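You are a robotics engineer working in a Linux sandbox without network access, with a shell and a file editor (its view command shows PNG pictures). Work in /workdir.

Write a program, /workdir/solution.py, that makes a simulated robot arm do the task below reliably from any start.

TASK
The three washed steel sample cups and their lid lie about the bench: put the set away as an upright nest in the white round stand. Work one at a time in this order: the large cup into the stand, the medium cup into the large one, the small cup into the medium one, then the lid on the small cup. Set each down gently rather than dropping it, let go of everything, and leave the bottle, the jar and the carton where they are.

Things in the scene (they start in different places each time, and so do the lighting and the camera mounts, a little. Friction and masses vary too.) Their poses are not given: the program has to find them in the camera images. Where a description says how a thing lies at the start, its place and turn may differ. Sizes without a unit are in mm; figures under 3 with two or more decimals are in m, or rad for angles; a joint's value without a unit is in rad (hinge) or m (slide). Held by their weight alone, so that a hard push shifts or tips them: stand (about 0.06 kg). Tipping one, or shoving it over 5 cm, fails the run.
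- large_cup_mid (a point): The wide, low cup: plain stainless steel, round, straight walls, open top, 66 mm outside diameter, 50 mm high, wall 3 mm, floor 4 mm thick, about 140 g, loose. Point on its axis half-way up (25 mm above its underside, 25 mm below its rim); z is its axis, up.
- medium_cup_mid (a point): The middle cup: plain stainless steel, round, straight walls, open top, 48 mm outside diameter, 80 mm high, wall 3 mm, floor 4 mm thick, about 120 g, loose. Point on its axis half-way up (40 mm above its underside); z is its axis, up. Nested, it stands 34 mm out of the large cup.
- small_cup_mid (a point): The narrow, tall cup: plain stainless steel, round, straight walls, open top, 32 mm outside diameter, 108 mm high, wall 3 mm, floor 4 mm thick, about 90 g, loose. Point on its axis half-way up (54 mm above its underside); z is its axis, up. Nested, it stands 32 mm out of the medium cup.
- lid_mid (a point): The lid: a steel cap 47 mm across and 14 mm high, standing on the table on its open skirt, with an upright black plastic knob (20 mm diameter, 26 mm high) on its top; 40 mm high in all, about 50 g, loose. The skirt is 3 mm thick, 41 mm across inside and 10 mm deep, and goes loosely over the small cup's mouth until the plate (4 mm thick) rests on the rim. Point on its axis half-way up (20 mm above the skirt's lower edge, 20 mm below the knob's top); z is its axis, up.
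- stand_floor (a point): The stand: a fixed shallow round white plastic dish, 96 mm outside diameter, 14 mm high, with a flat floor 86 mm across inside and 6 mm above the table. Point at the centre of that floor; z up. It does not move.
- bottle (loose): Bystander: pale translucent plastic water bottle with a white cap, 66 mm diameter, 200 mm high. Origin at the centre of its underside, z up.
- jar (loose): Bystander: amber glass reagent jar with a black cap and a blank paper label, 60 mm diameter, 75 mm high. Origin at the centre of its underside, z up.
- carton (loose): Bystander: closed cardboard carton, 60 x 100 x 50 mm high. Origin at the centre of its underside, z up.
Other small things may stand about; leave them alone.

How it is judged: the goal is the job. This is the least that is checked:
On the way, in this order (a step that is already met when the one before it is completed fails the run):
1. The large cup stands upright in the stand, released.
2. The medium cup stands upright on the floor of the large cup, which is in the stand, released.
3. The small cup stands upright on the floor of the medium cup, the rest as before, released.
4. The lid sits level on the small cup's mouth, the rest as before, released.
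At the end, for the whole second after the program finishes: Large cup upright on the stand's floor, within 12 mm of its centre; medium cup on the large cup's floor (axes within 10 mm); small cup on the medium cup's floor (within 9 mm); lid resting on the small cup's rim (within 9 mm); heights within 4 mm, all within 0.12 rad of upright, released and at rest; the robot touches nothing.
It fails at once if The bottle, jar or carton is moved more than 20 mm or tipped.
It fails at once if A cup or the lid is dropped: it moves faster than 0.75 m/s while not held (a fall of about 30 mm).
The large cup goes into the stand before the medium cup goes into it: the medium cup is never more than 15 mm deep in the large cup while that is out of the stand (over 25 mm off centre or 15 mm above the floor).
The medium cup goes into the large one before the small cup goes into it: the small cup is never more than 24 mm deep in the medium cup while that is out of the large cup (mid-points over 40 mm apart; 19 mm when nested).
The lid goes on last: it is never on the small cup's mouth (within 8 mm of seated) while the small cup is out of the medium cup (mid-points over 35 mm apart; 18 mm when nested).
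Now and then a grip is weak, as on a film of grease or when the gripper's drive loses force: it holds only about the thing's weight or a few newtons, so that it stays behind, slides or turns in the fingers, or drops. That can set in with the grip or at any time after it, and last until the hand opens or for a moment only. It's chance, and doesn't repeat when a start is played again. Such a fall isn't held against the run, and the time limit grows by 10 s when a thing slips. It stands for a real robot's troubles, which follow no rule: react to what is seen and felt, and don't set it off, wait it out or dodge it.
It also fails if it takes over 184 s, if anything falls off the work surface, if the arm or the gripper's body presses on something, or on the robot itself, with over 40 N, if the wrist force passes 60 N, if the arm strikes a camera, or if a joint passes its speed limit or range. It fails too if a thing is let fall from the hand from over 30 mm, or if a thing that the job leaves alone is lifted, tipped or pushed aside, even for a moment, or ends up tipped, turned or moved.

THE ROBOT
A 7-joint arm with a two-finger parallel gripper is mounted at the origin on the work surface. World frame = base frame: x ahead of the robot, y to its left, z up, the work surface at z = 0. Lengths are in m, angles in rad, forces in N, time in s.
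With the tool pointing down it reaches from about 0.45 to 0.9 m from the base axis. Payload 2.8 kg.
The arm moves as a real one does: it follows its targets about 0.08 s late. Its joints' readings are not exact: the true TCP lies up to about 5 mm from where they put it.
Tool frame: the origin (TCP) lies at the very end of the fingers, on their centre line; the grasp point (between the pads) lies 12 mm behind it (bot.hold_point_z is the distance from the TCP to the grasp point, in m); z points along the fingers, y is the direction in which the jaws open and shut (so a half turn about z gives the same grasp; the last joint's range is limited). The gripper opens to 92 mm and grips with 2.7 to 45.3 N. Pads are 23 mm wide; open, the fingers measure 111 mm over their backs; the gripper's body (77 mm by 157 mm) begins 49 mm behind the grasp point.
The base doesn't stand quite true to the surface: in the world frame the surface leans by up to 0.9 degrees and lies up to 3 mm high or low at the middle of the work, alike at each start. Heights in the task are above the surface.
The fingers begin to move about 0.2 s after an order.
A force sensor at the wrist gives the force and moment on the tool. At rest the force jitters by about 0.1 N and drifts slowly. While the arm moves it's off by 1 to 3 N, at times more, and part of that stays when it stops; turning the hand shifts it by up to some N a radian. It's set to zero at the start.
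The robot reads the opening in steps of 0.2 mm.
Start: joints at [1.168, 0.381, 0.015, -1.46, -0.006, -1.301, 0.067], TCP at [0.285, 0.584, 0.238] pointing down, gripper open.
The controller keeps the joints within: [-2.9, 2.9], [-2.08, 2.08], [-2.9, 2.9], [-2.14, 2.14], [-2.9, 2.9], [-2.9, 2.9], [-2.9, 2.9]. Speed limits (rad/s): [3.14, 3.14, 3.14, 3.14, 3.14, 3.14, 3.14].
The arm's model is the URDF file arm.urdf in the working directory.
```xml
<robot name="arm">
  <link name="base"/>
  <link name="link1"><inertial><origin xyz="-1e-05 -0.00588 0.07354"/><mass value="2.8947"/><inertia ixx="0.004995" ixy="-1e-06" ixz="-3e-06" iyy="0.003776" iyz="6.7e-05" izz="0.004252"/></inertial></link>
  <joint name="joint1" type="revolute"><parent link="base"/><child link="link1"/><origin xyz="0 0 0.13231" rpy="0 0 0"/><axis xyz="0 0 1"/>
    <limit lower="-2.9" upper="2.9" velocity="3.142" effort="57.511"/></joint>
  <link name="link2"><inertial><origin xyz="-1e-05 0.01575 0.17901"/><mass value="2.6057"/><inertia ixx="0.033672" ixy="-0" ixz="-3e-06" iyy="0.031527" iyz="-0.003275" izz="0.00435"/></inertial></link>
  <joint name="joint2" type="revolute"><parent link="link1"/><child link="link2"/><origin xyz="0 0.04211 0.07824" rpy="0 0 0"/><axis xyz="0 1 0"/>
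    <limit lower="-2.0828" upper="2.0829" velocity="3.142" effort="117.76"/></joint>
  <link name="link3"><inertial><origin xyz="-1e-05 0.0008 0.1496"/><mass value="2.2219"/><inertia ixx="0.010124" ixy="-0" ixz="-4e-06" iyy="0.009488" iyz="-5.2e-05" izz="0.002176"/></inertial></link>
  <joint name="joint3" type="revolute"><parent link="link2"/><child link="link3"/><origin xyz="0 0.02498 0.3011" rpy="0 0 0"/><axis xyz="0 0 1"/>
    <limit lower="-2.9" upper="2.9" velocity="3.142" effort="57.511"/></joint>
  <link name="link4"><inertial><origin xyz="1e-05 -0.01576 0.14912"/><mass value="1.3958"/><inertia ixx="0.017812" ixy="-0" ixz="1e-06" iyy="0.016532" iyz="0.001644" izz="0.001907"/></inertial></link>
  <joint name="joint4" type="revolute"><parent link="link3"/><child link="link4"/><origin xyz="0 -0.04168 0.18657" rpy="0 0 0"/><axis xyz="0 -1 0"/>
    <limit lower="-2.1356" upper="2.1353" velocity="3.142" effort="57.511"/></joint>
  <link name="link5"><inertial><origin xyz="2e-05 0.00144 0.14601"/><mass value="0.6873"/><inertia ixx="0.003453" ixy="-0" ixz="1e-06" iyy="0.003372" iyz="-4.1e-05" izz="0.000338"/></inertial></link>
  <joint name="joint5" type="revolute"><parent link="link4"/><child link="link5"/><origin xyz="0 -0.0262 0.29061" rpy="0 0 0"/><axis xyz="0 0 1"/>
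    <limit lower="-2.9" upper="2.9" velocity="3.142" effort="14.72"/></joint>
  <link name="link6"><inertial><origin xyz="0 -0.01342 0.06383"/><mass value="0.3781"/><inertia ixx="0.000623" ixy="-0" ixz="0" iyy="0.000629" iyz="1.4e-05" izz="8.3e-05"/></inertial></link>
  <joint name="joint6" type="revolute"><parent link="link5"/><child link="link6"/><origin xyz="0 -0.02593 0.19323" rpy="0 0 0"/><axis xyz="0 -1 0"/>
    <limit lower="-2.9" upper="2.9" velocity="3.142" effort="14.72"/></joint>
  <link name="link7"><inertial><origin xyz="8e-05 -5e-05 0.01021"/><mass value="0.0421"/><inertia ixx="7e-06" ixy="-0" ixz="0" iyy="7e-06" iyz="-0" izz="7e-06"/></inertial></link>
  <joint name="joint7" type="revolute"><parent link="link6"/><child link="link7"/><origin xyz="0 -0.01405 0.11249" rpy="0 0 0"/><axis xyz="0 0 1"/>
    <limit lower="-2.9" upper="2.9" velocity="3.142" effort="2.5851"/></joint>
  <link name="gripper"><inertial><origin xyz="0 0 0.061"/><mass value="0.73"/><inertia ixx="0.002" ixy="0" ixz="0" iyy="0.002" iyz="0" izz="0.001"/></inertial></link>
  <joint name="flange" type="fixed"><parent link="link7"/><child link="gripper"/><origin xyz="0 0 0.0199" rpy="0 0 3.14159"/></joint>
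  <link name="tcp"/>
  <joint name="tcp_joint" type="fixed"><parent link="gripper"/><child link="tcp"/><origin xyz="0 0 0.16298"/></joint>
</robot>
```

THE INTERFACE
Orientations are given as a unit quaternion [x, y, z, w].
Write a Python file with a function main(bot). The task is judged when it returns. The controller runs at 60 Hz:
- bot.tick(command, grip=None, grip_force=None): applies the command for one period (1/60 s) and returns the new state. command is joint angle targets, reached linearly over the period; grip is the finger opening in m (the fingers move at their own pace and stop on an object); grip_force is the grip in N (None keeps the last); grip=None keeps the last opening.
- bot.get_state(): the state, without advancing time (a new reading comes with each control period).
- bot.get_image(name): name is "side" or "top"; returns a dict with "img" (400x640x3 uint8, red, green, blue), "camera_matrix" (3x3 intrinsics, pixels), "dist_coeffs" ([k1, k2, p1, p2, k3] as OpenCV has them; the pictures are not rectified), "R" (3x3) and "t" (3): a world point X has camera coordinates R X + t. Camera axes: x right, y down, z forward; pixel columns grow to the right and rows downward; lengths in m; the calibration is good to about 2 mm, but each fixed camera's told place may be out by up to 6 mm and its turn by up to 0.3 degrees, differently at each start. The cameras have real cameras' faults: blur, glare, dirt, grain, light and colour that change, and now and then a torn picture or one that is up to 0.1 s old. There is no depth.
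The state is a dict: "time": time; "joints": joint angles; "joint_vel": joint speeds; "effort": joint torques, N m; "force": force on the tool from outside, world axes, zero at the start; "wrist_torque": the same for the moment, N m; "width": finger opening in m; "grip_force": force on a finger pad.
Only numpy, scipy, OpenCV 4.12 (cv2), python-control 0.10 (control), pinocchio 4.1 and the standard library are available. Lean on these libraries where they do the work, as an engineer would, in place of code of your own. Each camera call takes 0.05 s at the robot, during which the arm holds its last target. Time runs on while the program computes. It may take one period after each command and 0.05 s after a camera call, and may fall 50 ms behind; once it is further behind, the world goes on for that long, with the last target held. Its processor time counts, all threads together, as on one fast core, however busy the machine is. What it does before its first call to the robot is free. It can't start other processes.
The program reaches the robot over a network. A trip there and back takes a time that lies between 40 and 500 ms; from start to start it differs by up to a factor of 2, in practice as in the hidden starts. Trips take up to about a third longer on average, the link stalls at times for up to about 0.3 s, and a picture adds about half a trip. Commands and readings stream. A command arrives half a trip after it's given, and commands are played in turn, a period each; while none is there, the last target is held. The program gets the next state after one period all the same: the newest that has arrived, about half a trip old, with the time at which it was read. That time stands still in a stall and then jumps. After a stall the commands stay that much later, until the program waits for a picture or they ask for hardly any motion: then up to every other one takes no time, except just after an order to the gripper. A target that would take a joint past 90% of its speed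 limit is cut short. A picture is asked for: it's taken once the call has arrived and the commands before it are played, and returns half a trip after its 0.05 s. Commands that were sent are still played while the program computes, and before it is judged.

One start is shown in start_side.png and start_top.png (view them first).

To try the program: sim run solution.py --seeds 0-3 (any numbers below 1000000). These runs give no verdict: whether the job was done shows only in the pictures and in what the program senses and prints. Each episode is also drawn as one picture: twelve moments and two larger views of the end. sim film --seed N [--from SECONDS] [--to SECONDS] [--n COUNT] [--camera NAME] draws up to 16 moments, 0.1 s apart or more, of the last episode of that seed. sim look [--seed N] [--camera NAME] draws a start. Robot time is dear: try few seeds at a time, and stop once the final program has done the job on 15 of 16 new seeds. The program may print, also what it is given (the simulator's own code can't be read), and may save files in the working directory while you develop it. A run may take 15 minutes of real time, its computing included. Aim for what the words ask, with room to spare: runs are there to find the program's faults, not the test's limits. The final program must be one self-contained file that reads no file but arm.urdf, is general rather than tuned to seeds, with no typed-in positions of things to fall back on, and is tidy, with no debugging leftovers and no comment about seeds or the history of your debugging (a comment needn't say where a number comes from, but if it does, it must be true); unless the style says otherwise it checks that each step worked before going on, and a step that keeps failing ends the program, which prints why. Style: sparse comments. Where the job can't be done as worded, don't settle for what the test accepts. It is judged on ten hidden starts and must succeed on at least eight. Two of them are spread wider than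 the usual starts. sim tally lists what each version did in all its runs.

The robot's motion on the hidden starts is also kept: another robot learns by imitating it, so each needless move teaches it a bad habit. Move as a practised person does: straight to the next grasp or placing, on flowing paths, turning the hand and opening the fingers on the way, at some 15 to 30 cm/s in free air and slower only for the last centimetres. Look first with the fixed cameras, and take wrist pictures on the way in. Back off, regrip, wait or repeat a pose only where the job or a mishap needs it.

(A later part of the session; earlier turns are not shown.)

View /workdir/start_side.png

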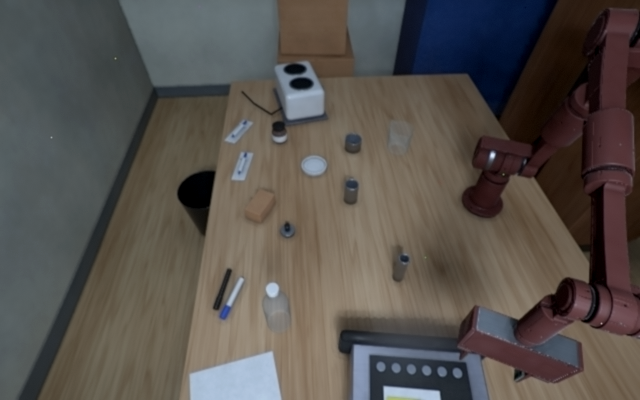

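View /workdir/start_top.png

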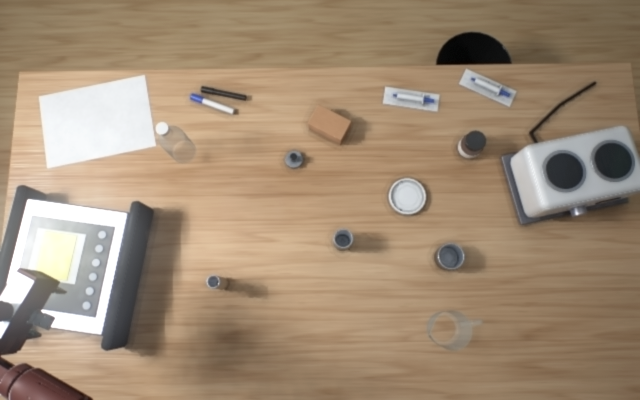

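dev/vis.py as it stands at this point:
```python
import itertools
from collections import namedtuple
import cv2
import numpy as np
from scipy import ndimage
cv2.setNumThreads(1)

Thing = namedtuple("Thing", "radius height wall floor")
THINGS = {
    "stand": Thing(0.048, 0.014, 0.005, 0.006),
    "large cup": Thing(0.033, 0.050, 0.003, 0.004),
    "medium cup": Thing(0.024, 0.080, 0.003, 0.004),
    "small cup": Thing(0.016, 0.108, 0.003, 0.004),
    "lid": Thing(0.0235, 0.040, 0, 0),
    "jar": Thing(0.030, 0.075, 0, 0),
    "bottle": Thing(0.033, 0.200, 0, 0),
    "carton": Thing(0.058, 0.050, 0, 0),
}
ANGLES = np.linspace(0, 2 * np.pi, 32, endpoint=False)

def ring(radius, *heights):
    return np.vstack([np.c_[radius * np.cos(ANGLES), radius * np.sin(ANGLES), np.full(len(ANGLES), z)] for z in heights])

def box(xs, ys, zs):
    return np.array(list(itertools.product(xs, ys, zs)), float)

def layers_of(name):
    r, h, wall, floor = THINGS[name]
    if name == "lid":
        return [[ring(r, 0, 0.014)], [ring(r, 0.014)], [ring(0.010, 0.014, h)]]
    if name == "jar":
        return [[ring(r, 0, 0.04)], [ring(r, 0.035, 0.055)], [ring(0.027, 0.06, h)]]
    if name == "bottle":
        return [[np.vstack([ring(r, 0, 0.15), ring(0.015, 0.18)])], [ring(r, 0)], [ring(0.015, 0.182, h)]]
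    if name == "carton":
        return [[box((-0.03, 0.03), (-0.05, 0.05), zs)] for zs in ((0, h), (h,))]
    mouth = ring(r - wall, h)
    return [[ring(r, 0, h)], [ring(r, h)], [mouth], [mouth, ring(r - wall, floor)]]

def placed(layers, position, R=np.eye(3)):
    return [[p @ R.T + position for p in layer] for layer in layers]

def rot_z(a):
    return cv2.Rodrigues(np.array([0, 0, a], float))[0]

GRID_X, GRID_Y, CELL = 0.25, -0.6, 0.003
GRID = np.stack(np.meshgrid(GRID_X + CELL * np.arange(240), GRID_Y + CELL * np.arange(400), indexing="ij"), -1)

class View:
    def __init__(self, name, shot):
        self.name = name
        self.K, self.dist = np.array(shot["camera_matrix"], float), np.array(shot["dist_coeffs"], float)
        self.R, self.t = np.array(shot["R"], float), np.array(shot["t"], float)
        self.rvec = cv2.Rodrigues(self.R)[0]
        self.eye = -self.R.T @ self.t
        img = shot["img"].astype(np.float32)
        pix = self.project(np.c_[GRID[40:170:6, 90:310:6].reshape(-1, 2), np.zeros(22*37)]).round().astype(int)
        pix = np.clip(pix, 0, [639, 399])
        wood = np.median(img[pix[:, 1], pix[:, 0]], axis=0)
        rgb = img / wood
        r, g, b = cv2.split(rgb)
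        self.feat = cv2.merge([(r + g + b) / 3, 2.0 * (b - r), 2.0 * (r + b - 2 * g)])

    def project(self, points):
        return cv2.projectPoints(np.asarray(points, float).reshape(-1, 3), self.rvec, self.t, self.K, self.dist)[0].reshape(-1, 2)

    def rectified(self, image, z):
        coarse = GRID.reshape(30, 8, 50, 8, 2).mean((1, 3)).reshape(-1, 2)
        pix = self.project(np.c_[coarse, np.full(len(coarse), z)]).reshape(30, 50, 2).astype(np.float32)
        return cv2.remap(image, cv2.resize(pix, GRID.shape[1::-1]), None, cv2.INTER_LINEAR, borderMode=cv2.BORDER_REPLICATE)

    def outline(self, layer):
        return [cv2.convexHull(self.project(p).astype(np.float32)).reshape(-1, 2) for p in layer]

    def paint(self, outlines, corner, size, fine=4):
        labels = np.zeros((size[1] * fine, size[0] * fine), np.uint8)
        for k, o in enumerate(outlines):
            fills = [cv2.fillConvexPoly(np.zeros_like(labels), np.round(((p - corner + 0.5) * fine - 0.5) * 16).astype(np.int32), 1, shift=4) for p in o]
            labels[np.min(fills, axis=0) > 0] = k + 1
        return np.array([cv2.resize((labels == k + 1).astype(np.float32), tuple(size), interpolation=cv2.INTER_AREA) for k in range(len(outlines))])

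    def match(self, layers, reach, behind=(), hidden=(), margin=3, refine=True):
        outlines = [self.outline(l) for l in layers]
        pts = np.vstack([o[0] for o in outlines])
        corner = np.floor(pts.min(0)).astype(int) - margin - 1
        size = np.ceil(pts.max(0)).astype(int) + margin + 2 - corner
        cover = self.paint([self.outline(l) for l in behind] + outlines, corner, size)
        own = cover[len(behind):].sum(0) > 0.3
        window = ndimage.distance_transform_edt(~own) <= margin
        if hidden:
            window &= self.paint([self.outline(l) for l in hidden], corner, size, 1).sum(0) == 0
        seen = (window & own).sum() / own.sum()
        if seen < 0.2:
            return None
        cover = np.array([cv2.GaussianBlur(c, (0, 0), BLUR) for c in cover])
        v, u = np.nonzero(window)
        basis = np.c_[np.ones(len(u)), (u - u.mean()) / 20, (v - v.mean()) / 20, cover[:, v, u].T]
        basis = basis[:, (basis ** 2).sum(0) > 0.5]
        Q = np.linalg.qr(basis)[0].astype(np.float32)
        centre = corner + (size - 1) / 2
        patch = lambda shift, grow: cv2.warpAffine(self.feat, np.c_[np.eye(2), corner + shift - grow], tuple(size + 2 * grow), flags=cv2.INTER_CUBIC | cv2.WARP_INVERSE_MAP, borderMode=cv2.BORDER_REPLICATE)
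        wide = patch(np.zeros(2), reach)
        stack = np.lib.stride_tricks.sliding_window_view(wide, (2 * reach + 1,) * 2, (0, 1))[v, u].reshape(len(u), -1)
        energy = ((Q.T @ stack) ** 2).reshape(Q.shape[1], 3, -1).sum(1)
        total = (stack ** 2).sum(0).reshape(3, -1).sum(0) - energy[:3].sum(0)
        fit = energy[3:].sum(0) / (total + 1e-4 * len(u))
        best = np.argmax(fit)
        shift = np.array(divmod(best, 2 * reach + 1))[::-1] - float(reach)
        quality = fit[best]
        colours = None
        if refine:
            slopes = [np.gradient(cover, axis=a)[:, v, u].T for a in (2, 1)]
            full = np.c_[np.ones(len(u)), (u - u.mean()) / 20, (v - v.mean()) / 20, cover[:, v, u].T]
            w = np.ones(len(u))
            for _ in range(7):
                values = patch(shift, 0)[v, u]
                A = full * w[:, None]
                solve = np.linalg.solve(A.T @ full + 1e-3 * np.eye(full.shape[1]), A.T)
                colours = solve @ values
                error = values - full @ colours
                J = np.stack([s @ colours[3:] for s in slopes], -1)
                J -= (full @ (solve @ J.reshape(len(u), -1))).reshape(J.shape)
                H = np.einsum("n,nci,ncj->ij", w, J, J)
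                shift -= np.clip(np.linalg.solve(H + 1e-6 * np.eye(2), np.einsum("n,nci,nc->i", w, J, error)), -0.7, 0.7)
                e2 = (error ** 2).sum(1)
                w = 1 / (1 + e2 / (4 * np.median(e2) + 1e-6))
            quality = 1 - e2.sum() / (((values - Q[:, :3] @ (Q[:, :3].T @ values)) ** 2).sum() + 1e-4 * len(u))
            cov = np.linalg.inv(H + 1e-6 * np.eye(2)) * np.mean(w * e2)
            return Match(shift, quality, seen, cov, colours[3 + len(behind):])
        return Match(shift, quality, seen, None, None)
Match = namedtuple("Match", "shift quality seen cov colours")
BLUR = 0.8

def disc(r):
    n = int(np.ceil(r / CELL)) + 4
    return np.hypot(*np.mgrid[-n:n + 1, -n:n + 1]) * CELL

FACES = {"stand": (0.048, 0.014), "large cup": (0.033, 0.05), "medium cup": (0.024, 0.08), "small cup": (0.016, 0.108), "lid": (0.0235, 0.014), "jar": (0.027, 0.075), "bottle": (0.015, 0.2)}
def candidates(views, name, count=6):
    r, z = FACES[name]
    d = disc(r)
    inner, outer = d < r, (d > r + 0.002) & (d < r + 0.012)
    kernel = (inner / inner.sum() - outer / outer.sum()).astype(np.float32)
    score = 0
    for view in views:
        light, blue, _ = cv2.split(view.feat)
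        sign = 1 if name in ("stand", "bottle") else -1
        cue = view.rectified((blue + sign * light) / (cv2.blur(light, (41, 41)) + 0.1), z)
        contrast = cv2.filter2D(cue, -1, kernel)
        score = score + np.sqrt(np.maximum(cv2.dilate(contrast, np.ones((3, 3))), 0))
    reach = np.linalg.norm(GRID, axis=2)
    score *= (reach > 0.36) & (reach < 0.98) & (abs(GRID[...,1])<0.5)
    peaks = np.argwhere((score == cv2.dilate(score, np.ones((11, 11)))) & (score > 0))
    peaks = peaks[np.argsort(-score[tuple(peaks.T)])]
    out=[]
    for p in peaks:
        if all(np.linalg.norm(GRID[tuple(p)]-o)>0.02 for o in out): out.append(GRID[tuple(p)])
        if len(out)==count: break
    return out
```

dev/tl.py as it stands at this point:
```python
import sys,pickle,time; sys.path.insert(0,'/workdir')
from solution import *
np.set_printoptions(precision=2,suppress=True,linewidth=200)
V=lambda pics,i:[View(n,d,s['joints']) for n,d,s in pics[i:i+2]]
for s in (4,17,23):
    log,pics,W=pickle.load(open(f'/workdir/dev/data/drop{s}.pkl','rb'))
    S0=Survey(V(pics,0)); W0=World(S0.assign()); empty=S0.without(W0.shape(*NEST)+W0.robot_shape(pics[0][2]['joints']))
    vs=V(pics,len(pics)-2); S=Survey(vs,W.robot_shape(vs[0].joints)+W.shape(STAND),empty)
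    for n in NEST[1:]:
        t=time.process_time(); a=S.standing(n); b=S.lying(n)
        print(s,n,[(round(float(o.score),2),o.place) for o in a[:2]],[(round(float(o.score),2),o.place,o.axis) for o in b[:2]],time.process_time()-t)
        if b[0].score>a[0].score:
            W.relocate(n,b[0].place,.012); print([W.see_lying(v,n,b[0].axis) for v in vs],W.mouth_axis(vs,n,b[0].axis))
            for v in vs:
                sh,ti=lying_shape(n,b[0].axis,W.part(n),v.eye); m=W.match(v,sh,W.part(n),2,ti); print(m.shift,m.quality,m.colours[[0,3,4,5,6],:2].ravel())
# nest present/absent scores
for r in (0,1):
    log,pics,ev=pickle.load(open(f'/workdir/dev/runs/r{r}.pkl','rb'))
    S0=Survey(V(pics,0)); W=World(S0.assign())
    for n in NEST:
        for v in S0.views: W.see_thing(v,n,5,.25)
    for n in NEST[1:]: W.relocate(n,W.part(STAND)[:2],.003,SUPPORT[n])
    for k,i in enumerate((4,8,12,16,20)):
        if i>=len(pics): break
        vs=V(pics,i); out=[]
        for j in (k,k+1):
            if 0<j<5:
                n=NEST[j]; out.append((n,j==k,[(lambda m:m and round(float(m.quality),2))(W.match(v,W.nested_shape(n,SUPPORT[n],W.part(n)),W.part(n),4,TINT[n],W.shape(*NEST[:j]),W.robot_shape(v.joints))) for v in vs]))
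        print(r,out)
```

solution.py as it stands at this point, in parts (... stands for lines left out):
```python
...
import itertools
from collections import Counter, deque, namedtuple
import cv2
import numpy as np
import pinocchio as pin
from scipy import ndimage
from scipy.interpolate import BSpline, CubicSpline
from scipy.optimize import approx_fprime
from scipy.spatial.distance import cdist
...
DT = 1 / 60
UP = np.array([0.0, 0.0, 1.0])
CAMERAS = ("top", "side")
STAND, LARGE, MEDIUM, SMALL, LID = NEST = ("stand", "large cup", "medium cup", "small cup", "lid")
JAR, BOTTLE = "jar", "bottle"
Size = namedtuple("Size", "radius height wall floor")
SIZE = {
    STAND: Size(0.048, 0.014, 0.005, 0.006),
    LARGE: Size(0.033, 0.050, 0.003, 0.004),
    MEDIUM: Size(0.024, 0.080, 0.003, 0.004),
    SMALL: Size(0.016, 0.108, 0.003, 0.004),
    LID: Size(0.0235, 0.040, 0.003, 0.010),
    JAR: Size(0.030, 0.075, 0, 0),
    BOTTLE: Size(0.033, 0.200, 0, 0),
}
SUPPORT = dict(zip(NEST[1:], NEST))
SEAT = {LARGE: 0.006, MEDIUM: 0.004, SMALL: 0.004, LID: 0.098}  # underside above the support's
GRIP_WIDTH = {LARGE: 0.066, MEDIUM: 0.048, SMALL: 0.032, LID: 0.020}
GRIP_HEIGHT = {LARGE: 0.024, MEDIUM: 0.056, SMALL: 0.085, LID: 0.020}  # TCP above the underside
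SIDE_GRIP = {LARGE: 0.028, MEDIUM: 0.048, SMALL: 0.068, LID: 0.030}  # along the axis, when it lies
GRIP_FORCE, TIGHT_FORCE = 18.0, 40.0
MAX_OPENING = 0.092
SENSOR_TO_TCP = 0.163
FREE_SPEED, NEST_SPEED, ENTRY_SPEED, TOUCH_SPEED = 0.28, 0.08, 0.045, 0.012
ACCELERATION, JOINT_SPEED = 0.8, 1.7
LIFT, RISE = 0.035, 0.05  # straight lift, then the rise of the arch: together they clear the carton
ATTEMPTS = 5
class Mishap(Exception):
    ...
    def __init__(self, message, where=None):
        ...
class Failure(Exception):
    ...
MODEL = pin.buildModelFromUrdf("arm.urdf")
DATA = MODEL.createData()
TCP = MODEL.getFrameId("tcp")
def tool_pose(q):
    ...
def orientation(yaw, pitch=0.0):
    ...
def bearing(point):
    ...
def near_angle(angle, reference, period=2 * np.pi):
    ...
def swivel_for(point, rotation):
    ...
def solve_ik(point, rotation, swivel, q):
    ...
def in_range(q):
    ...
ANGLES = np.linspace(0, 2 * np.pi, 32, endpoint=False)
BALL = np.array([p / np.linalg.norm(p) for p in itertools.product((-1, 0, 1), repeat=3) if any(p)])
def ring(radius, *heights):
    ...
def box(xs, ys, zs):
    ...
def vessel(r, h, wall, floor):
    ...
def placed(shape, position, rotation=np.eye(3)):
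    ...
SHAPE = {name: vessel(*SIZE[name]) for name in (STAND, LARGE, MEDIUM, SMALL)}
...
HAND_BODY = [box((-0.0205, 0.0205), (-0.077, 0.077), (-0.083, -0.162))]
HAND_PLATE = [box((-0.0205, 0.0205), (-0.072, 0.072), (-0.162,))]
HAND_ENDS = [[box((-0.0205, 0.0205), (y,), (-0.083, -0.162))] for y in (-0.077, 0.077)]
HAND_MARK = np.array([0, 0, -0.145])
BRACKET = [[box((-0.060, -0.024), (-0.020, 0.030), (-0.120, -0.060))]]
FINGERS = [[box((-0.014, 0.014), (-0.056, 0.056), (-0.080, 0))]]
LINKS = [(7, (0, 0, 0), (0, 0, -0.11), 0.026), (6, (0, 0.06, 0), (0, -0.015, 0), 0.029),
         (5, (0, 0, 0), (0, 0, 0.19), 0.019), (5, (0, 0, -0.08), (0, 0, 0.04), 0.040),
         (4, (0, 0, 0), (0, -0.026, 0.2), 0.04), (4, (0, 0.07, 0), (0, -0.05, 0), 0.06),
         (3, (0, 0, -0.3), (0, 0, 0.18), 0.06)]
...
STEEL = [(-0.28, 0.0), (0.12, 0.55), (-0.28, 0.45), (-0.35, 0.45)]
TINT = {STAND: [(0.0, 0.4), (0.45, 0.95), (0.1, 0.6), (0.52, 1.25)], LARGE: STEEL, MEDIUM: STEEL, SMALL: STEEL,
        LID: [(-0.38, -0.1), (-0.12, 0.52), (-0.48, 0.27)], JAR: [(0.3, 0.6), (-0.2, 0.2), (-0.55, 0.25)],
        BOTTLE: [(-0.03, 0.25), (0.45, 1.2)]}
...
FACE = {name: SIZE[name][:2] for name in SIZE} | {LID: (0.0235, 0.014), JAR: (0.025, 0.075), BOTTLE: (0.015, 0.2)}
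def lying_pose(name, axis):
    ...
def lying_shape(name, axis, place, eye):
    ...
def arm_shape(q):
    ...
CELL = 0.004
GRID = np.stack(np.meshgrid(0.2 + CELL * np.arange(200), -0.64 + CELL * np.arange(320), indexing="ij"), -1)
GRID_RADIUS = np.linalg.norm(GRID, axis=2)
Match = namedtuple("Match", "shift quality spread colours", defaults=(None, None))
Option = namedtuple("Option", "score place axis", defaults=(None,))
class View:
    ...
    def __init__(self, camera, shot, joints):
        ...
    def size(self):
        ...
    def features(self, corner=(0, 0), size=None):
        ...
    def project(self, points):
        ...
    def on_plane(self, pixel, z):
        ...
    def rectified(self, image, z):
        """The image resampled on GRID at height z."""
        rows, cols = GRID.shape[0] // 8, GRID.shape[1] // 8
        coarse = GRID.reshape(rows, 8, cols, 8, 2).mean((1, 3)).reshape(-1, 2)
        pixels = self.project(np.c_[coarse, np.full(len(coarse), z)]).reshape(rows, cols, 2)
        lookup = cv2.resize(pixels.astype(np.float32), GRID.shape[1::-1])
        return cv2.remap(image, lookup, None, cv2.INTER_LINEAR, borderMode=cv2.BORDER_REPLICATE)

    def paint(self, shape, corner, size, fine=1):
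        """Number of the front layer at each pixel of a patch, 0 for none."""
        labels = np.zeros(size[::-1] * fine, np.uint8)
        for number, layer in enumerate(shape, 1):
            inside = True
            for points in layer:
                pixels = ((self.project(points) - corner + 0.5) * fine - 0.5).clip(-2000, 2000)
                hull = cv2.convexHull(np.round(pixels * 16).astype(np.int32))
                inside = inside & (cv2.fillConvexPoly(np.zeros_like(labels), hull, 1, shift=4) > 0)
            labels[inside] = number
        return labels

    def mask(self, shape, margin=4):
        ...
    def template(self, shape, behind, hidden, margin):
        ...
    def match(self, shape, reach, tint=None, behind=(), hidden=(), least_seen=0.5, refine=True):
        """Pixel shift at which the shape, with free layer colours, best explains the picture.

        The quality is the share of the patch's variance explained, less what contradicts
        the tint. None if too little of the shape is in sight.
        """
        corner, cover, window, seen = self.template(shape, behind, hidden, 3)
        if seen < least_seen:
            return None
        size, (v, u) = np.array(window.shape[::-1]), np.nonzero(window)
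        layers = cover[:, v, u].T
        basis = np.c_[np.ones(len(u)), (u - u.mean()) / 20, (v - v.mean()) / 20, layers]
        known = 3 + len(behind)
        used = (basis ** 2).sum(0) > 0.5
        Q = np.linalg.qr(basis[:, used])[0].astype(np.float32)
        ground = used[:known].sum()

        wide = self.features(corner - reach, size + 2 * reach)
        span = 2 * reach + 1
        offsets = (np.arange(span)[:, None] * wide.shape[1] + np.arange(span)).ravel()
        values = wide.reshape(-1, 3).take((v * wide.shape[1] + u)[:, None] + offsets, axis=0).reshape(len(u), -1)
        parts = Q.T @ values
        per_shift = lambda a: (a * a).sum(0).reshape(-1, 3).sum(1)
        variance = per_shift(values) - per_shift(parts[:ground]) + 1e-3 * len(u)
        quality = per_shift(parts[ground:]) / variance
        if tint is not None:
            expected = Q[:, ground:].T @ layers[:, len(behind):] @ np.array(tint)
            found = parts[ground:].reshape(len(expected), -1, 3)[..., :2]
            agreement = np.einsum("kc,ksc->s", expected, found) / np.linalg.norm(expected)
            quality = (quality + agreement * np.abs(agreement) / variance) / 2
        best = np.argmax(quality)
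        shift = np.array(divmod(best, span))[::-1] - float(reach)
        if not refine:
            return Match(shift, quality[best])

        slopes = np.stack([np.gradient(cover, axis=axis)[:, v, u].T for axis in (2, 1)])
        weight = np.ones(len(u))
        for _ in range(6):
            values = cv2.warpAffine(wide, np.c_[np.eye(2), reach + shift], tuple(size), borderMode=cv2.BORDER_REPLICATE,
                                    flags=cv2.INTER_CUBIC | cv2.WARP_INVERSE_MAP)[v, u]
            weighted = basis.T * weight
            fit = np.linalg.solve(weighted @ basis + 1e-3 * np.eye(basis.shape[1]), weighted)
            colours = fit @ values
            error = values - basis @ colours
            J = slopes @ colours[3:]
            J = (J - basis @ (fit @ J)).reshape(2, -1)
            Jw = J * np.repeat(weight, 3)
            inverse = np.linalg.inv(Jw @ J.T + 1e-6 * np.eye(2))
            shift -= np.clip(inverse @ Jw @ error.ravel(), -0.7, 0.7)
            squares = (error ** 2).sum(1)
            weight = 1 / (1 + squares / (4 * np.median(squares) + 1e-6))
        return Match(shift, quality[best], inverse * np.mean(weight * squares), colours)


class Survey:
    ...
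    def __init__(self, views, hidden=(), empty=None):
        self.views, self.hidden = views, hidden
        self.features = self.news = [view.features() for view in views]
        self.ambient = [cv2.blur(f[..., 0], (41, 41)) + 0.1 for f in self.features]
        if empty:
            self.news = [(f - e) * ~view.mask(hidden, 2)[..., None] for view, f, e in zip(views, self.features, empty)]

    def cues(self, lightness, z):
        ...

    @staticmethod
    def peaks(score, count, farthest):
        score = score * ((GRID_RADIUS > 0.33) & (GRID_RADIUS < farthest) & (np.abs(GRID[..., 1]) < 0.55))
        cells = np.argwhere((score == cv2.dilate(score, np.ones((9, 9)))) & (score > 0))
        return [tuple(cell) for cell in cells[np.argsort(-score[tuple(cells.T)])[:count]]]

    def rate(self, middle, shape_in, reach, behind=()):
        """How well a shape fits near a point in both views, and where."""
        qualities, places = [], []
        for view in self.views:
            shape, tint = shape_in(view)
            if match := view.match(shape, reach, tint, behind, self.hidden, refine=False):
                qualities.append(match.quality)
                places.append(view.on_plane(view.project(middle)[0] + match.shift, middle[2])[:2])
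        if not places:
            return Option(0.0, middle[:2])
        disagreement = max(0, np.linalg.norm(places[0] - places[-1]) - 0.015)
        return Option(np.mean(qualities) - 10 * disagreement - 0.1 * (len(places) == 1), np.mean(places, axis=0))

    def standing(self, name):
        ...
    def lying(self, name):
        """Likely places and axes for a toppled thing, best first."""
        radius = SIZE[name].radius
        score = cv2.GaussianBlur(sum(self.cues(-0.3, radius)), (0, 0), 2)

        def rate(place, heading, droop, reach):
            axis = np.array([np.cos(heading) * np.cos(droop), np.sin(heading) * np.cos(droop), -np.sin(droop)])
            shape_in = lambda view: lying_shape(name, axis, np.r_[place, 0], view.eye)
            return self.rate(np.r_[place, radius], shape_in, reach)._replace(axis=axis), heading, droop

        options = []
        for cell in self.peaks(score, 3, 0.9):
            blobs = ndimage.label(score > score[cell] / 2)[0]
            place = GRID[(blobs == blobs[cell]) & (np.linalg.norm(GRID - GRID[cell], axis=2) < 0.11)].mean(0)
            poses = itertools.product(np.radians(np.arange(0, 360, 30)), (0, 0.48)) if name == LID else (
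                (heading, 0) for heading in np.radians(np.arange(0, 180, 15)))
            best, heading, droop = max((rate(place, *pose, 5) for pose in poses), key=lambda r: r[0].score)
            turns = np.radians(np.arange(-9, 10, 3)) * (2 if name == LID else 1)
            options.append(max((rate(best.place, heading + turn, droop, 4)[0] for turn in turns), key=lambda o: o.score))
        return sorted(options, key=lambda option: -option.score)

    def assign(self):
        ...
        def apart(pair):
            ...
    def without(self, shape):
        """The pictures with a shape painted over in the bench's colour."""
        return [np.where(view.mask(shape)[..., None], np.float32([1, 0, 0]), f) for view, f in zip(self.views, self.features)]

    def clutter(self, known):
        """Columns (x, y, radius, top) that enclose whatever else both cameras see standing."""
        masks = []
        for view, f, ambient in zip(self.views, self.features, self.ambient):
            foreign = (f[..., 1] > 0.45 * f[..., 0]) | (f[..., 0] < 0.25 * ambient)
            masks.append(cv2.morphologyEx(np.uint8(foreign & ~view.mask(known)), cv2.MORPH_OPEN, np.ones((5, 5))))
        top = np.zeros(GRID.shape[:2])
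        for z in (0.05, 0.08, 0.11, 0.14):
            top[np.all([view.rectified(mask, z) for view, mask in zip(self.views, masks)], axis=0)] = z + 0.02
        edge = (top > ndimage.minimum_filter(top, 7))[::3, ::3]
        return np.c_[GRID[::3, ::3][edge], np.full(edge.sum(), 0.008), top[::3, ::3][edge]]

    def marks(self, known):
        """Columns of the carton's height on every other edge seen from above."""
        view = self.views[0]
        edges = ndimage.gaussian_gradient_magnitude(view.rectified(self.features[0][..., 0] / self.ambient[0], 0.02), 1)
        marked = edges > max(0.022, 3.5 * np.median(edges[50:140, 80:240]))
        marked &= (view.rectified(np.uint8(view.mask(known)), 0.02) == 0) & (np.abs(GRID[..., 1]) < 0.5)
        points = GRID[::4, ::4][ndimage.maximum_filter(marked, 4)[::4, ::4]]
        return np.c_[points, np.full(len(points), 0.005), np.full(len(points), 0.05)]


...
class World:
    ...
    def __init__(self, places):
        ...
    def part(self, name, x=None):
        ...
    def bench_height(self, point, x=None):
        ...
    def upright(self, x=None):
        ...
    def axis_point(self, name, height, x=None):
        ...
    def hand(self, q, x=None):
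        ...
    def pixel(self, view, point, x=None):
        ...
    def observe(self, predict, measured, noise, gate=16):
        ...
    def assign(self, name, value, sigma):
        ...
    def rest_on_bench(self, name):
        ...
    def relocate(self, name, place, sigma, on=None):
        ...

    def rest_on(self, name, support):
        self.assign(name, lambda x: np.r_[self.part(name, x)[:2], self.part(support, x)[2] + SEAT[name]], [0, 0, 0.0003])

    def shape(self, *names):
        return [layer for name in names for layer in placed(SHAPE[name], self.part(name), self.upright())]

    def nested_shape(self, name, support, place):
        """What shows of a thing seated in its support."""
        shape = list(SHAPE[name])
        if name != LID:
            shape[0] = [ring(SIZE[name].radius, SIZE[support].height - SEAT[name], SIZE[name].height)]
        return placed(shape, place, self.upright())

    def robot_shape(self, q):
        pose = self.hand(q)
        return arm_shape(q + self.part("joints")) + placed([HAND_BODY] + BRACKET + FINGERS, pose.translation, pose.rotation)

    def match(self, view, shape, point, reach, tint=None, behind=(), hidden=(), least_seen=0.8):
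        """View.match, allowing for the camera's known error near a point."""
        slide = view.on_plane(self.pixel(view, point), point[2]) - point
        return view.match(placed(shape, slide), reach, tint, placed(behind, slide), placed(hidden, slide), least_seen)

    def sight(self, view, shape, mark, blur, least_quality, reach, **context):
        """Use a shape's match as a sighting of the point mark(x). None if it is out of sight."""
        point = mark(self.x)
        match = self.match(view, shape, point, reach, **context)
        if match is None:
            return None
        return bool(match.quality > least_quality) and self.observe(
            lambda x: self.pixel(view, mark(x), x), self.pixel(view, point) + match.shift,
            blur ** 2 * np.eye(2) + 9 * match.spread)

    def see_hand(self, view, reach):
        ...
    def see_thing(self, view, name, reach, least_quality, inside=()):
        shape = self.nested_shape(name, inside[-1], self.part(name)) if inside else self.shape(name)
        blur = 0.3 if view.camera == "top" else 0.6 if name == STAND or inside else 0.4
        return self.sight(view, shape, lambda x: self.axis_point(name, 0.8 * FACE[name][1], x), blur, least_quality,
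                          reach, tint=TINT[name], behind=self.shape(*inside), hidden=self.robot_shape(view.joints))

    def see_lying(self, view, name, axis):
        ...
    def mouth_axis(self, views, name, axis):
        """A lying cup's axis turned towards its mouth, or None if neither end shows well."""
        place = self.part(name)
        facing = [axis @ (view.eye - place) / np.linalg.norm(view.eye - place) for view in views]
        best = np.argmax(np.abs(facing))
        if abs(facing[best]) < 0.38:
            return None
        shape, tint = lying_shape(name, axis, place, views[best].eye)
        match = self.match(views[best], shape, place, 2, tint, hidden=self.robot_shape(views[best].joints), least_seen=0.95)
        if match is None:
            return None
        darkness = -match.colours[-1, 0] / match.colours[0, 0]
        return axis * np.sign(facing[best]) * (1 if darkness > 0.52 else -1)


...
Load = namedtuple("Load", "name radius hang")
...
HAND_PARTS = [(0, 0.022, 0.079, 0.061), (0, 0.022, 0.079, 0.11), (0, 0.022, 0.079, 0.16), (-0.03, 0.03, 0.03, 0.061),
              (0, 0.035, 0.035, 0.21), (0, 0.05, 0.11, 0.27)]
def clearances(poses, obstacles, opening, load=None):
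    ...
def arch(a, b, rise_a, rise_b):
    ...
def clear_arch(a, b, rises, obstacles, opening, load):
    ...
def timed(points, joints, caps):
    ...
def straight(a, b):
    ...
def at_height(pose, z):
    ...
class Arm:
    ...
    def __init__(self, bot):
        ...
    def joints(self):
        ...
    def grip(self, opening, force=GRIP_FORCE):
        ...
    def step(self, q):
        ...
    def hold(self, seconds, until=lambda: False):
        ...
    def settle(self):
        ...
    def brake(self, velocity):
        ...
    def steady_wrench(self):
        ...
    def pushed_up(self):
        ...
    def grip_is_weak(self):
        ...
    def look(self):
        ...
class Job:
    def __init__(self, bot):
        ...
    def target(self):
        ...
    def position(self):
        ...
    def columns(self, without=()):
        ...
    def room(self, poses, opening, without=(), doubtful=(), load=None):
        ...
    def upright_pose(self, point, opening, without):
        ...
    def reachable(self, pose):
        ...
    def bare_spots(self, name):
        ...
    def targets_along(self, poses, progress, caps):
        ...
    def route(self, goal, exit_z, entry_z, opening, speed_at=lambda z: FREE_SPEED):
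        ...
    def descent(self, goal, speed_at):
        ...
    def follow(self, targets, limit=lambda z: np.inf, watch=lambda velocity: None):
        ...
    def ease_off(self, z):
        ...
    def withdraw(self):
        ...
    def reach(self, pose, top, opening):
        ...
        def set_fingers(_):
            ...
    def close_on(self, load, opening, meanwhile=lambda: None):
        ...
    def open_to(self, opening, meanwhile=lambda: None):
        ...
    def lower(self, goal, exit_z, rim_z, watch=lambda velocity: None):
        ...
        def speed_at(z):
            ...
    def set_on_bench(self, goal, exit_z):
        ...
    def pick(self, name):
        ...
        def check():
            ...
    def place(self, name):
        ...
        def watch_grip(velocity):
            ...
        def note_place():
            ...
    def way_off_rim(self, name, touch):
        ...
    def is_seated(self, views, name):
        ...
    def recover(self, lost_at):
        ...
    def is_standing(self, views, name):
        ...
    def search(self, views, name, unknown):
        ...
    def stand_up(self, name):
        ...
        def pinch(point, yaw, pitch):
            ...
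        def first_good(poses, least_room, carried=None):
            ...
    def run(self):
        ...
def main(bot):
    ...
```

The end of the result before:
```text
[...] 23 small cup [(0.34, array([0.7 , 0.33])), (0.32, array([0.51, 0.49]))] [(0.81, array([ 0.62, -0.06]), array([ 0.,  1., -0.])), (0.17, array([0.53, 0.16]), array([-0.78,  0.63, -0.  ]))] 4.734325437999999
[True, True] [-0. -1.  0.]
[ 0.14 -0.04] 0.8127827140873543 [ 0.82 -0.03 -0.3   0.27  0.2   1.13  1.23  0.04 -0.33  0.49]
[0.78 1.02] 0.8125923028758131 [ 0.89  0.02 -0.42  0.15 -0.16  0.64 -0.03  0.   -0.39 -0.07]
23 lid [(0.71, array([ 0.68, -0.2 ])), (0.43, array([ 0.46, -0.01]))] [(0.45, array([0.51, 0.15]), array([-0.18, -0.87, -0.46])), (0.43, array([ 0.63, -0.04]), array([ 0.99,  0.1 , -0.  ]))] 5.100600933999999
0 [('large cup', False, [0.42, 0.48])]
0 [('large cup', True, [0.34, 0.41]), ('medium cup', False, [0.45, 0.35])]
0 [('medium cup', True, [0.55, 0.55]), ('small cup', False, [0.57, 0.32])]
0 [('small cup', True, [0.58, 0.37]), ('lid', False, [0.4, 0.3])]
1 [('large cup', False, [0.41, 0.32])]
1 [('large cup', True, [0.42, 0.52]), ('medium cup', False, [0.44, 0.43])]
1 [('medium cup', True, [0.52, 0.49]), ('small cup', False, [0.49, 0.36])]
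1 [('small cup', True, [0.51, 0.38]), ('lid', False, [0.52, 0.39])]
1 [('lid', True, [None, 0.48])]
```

```bash
cd /workdir; cat > dev/ed.py <<'E'
s=open('/workdir/solution.py').read()
def rep(a,b):
    global s
    assert s.count(a)==1,(s.count(a),a); s=s.replace(a,b)
def between(a,b,new):
    global s
    assert s.count(a)==1,(s.count(a),a)
    i=s.index(a); j=s.index(b,i) if b else len(s); s=s[:i]+new+s[j:]
def save(): open('/workdir/solution.py','w').write(s)
E
python - <<'E'
import sys; sys.path.insert(0,'dev')
from ed import *
between('    def paint(self','        size, (v, u) =','''    def hull(self, points, corner=0, fine=1):
        """Outline in the fixed-point pixels of a patch enlarged `fine` times."""
        pixels = ((self.project(points) - corner + 0.5) * fine - 0.5).clip(-5000, 5000)
        return cv2.convexHull(np.round(pixels * 16).astype(np.int32))

    def mask(self, shape, margin=0):
        mask = np.zeros(self.size[::-1], np.uint8)
        for layer in shape:
            cv2.fillConvexPoly(mask, self.hull(layer[0]), 1, shift=4)
        return cv2.dilate(mask, np.ones((2 * margin + 1,) * 2)) > 0

    def coverage(self, shape, corner, size, fine=4):
        """Share of each pixel of a patch in which each layer shows."""
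        labels = np.zeros(size[::-1] * fine, np.uint8)
        for number, layer in enumerate(shape, 1):
            fills = [cv2.fillConvexPoly(np.zeros_like(labels), self.hull(points, corner, fine), 1, shift=4) for points in layer]
            labels[np.all(fills, axis=0)] = number
        return np.array([cv2.resize(np.float32(labels == n + 1), tuple(size), interpolation=cv2.INTER_AREA)
                         for n in range(len(shape))])

    def match(self, shape, reach, tint=None, behind=(), hidden=None, least_seen=0.5, frame=None, refine=True):
        """Pixel shift at which the shape, with free layer colours, best explains the picture.

        The quality is the share of the variance in and around the shape (or the frame) that is
        explained, less what contradicts the tint. None if the mask `hidden` covers too much.
        """
        pixels = self.project(np.vstack([layer[0] for layer in frame or shape]))
        corner = np.floor(pixels.min(0)).astype(int) - 4
        size = np.ceil(pixels.max(0)).astype(int) + 5 - corner
        cover = self.coverage([*behind, *shape], corner, size)
        own = (self.coverage(frame, corner, size, 2) if frame else cover[len(behind):]).sum(0) > 0.3
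        blocked = np.zeros(self.size[::-1], bool) if hidden is None else hidden
        blocked = cv2.warpAffine(blocked.view(np.uint8), np.c_[np.eye(2), -corner], tuple(size), borderValue=1)
        window = (ndimage.distance_transform_edt(~own) <= 3) & (blocked == 0)
        if (window & own).sum() <= least_seen * own.sum():
            return None
        cover = ndimage.gaussian_filter(cover, (0, 0.8, 0.8))
''')
rep("        size, (v, u) = np.array(window.shape[::-1]), np.nonzero(window)","        v, u = np.nonzero(window)")
rep('''        self.views, self.hidden = views, hidden
''','''        self.views, self.hidden = views, [view.mask(hidden, 1) for view in views]
''')
rep("[(f - e) * ~view.mask(hidden, 2)[..., None] for view, f, e in zip(views, self.features, empty)]","[(f - e) * ~mask[..., None] for f, e, mask in zip(self.features, empty, self.hidden)]")
rep("def rate(self, middle, shape_in, reach, behind=()):","def rate(self, middle, shape_in, reach):")
rep('''        for view in self.views:
            shape, tint = shape_in(view)
            if match := view.match(shape, reach, tint, behind, self.hidden, refine=False):''','''        for view, hidden in zip(self.views, self.hidden):
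            shape, tint = shape_in(view)
            if match := view.match(shape, reach, tint, hidden=hidden, refine=False):''')
rep("for cell in self.peaks(score, 3, 0.9):","for cell in self.peaks(score, 2, 0.9):")
rep("np.where(view.mask(shape)[","np.where(view.mask(shape, 4)[")
rep("~view.mask(known))","~view.mask(known, 4))")
rep("np.uint8(view.mask(known))","np.uint8(view.mask(known, 4))")
between("    def match(self, view, shape, point","    def sight(",'''    def match(self, view, shape, point, reach, tint=None, behind=(), hidden=(), least_seen=0.8, frame=()):
        """View.match, allowing for the camera's known error near a point."""
        slide = view.on_plane(self.pixel(view, point), point[2]) - point
        shape, behind, hidden, frame = (placed(layers, slide) for layers in (shape, behind, hidden, frame))
        return view.match(shape, reach, tint, behind, view.mask(hidden), least_seen, frame)

    def evidence(self, view, name):
        """How much better the nest looks with a thing in it than without. None if it is hidden."""
        below = NEST[:NEST.index(name)]
        shown = [self.shape(STAND)] + [self.nested_shape(other) for other in (*below[1:], name)]
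        matches = [self.match(view, sum(shapes, []), self.part(name), 2, hidden=self.robot_shape(view.joints),
                              least_seen=0.7, frame=shown[-1] + shown[-2][1:2]) for shapes in (shown, shown[:-1])]
        return None if None in matches else np.log((1 - matches[1].quality) / (1 - matches[0].quality))

''')
between("    def nested_shape(","    def robot_shape",'''    def nested_shape(self, name):
        """What shows of a thing seated in its support."""
        shape = list(SHAPE[name])
        if name in (MEDIUM, SMALL):
            shape[0] = [ring(SIZE[name].radius, SIZE[SUPPORT[name]].height - SEAT[name], SIZE[name].height)]
        return placed(shape, self.part(name), self.upright())

''')
rep("self.nested_shape(name, inside[-1], self.part(name)) if inside","self.nested_shape(name) if inside")
rep("tint=TINT[name], behind=self.shape(*inside)","tint=None if inside else TINT[name], behind=self.shape(*inside)")
rep('''        darkness = -match.colours[-1, 0] / match.colours[0, 0]
        return axis * np.sign(facing[best]) * (1 if darkness > 0.52 else -1)''','''        lightness, blueness, _ = match.colours[-1] / match.colours[0, 0]
        is_mouth = blueness - lightness > 0.62  # the flat bottom mirrors the bench
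        return axis * np.sign(facing[best]) * (1 if is_mouth else -1)''')
save()
E
python - <<'E'
s=open('/workdir/dev/tl.py').read()
i=s.index("                n=NEST[j]; out.append"); j=s.index("        print(r,out)")
s=s[:i]+"                n=NEST[j]; out.append((n,j==k,[(lambda e:e and round(float(e),2))(W.evidence(v,n)) for v in vs]))\n"+s[j:]
s=s.replace("for s in (4,17,23):","for s in (4,):")
open('/workdir/dev/tl.py','w').write(s)
E
python dev/tl.py
```

```text
4 large cup [(0.66, array([0.55, 0.01])), (0.33, array([0.67, 0.  ]))] [(0.42, array([0.67, 0.01]), array([ 0.16,  0.99, -0.  ])), (0.42, array([0.67, 0.01]), array([ 0.16,  0.99, -0.  ]))] 2.2668134690000006
4 medium cup [(0.45, array([ 0.45, -0.17])), (0.41, array([0.55, 0.02]))] [(0.69, array([ 0.67, -0.01]), array([ 0.05,  1.  , -0.  ])), (0.69, array([ 0.67, -0.01]), array([ 0.05,  1.  , -0.  ]))] 2.7231744220000014
[True, True] [ 0.05  1.   -0.  ]
[-0.07 -0.03] 0.7875653747703903 [ 0.81 -0.04 -0.33  0.28  0.08  1.02 -0.17 -1.59 -0.46  0.66]
[0.08 0.42] 0.6021500467137473 [ 0.86 -0.   -0.45 -0.   -0.18  0.79 -0.25 -0.01 -0.49  0.28]
4 small cup [(0.53, array([0.56, 0.29])), (0.24, array([0.55, 0.03]))] [(0.5, array([ 0.67, -0.01]), array([ 0.,  1., -0.])), (0.5, array([ 0.67, -0.01]), array([ 0.,  1., -0.]))] 2.4810078410000003
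4 lid [(0.62, array([ 0.46, -0.18])), (0.42, array([ 0.72, -0.36]))] [(0.43, array([ 0.68, -0.04]), array([ 0.98, -0.21, -0.  ])), (0.43, array([ 0.68, -0.04]), array([ 0.98, -0.21, -0.  ]))] 2.372257266
0 [('large cup', False, [0.0, -0.67])]
0 [('large cup', True, [0.35, 0.88]), ('medium cup', False, [-0.1, -0.27])]
0 [('medium cup', True, [0.43, 0.58]), ('small cup', False, [-0.13, -0.16])]
0 [('small cup', True, [0.25, 0.54]), ('lid', False, [-0.68, -0.44])]
1 [('large cup', False, [0.13, -0.21])]
1 [('large cup', True, [0.48, 0.69]), ('medium cup', False, [-0.14, -0.23])]
1 [('medium cup', True, [0.75, 1.08]), ('small cup', False, [-0.16, -0.22])]
1 [('small cup', True, [0.65, 0.89]), ('lid', False, [-0.62, -0.18])]
1 [('lid', True, [None, 0.46])]
```

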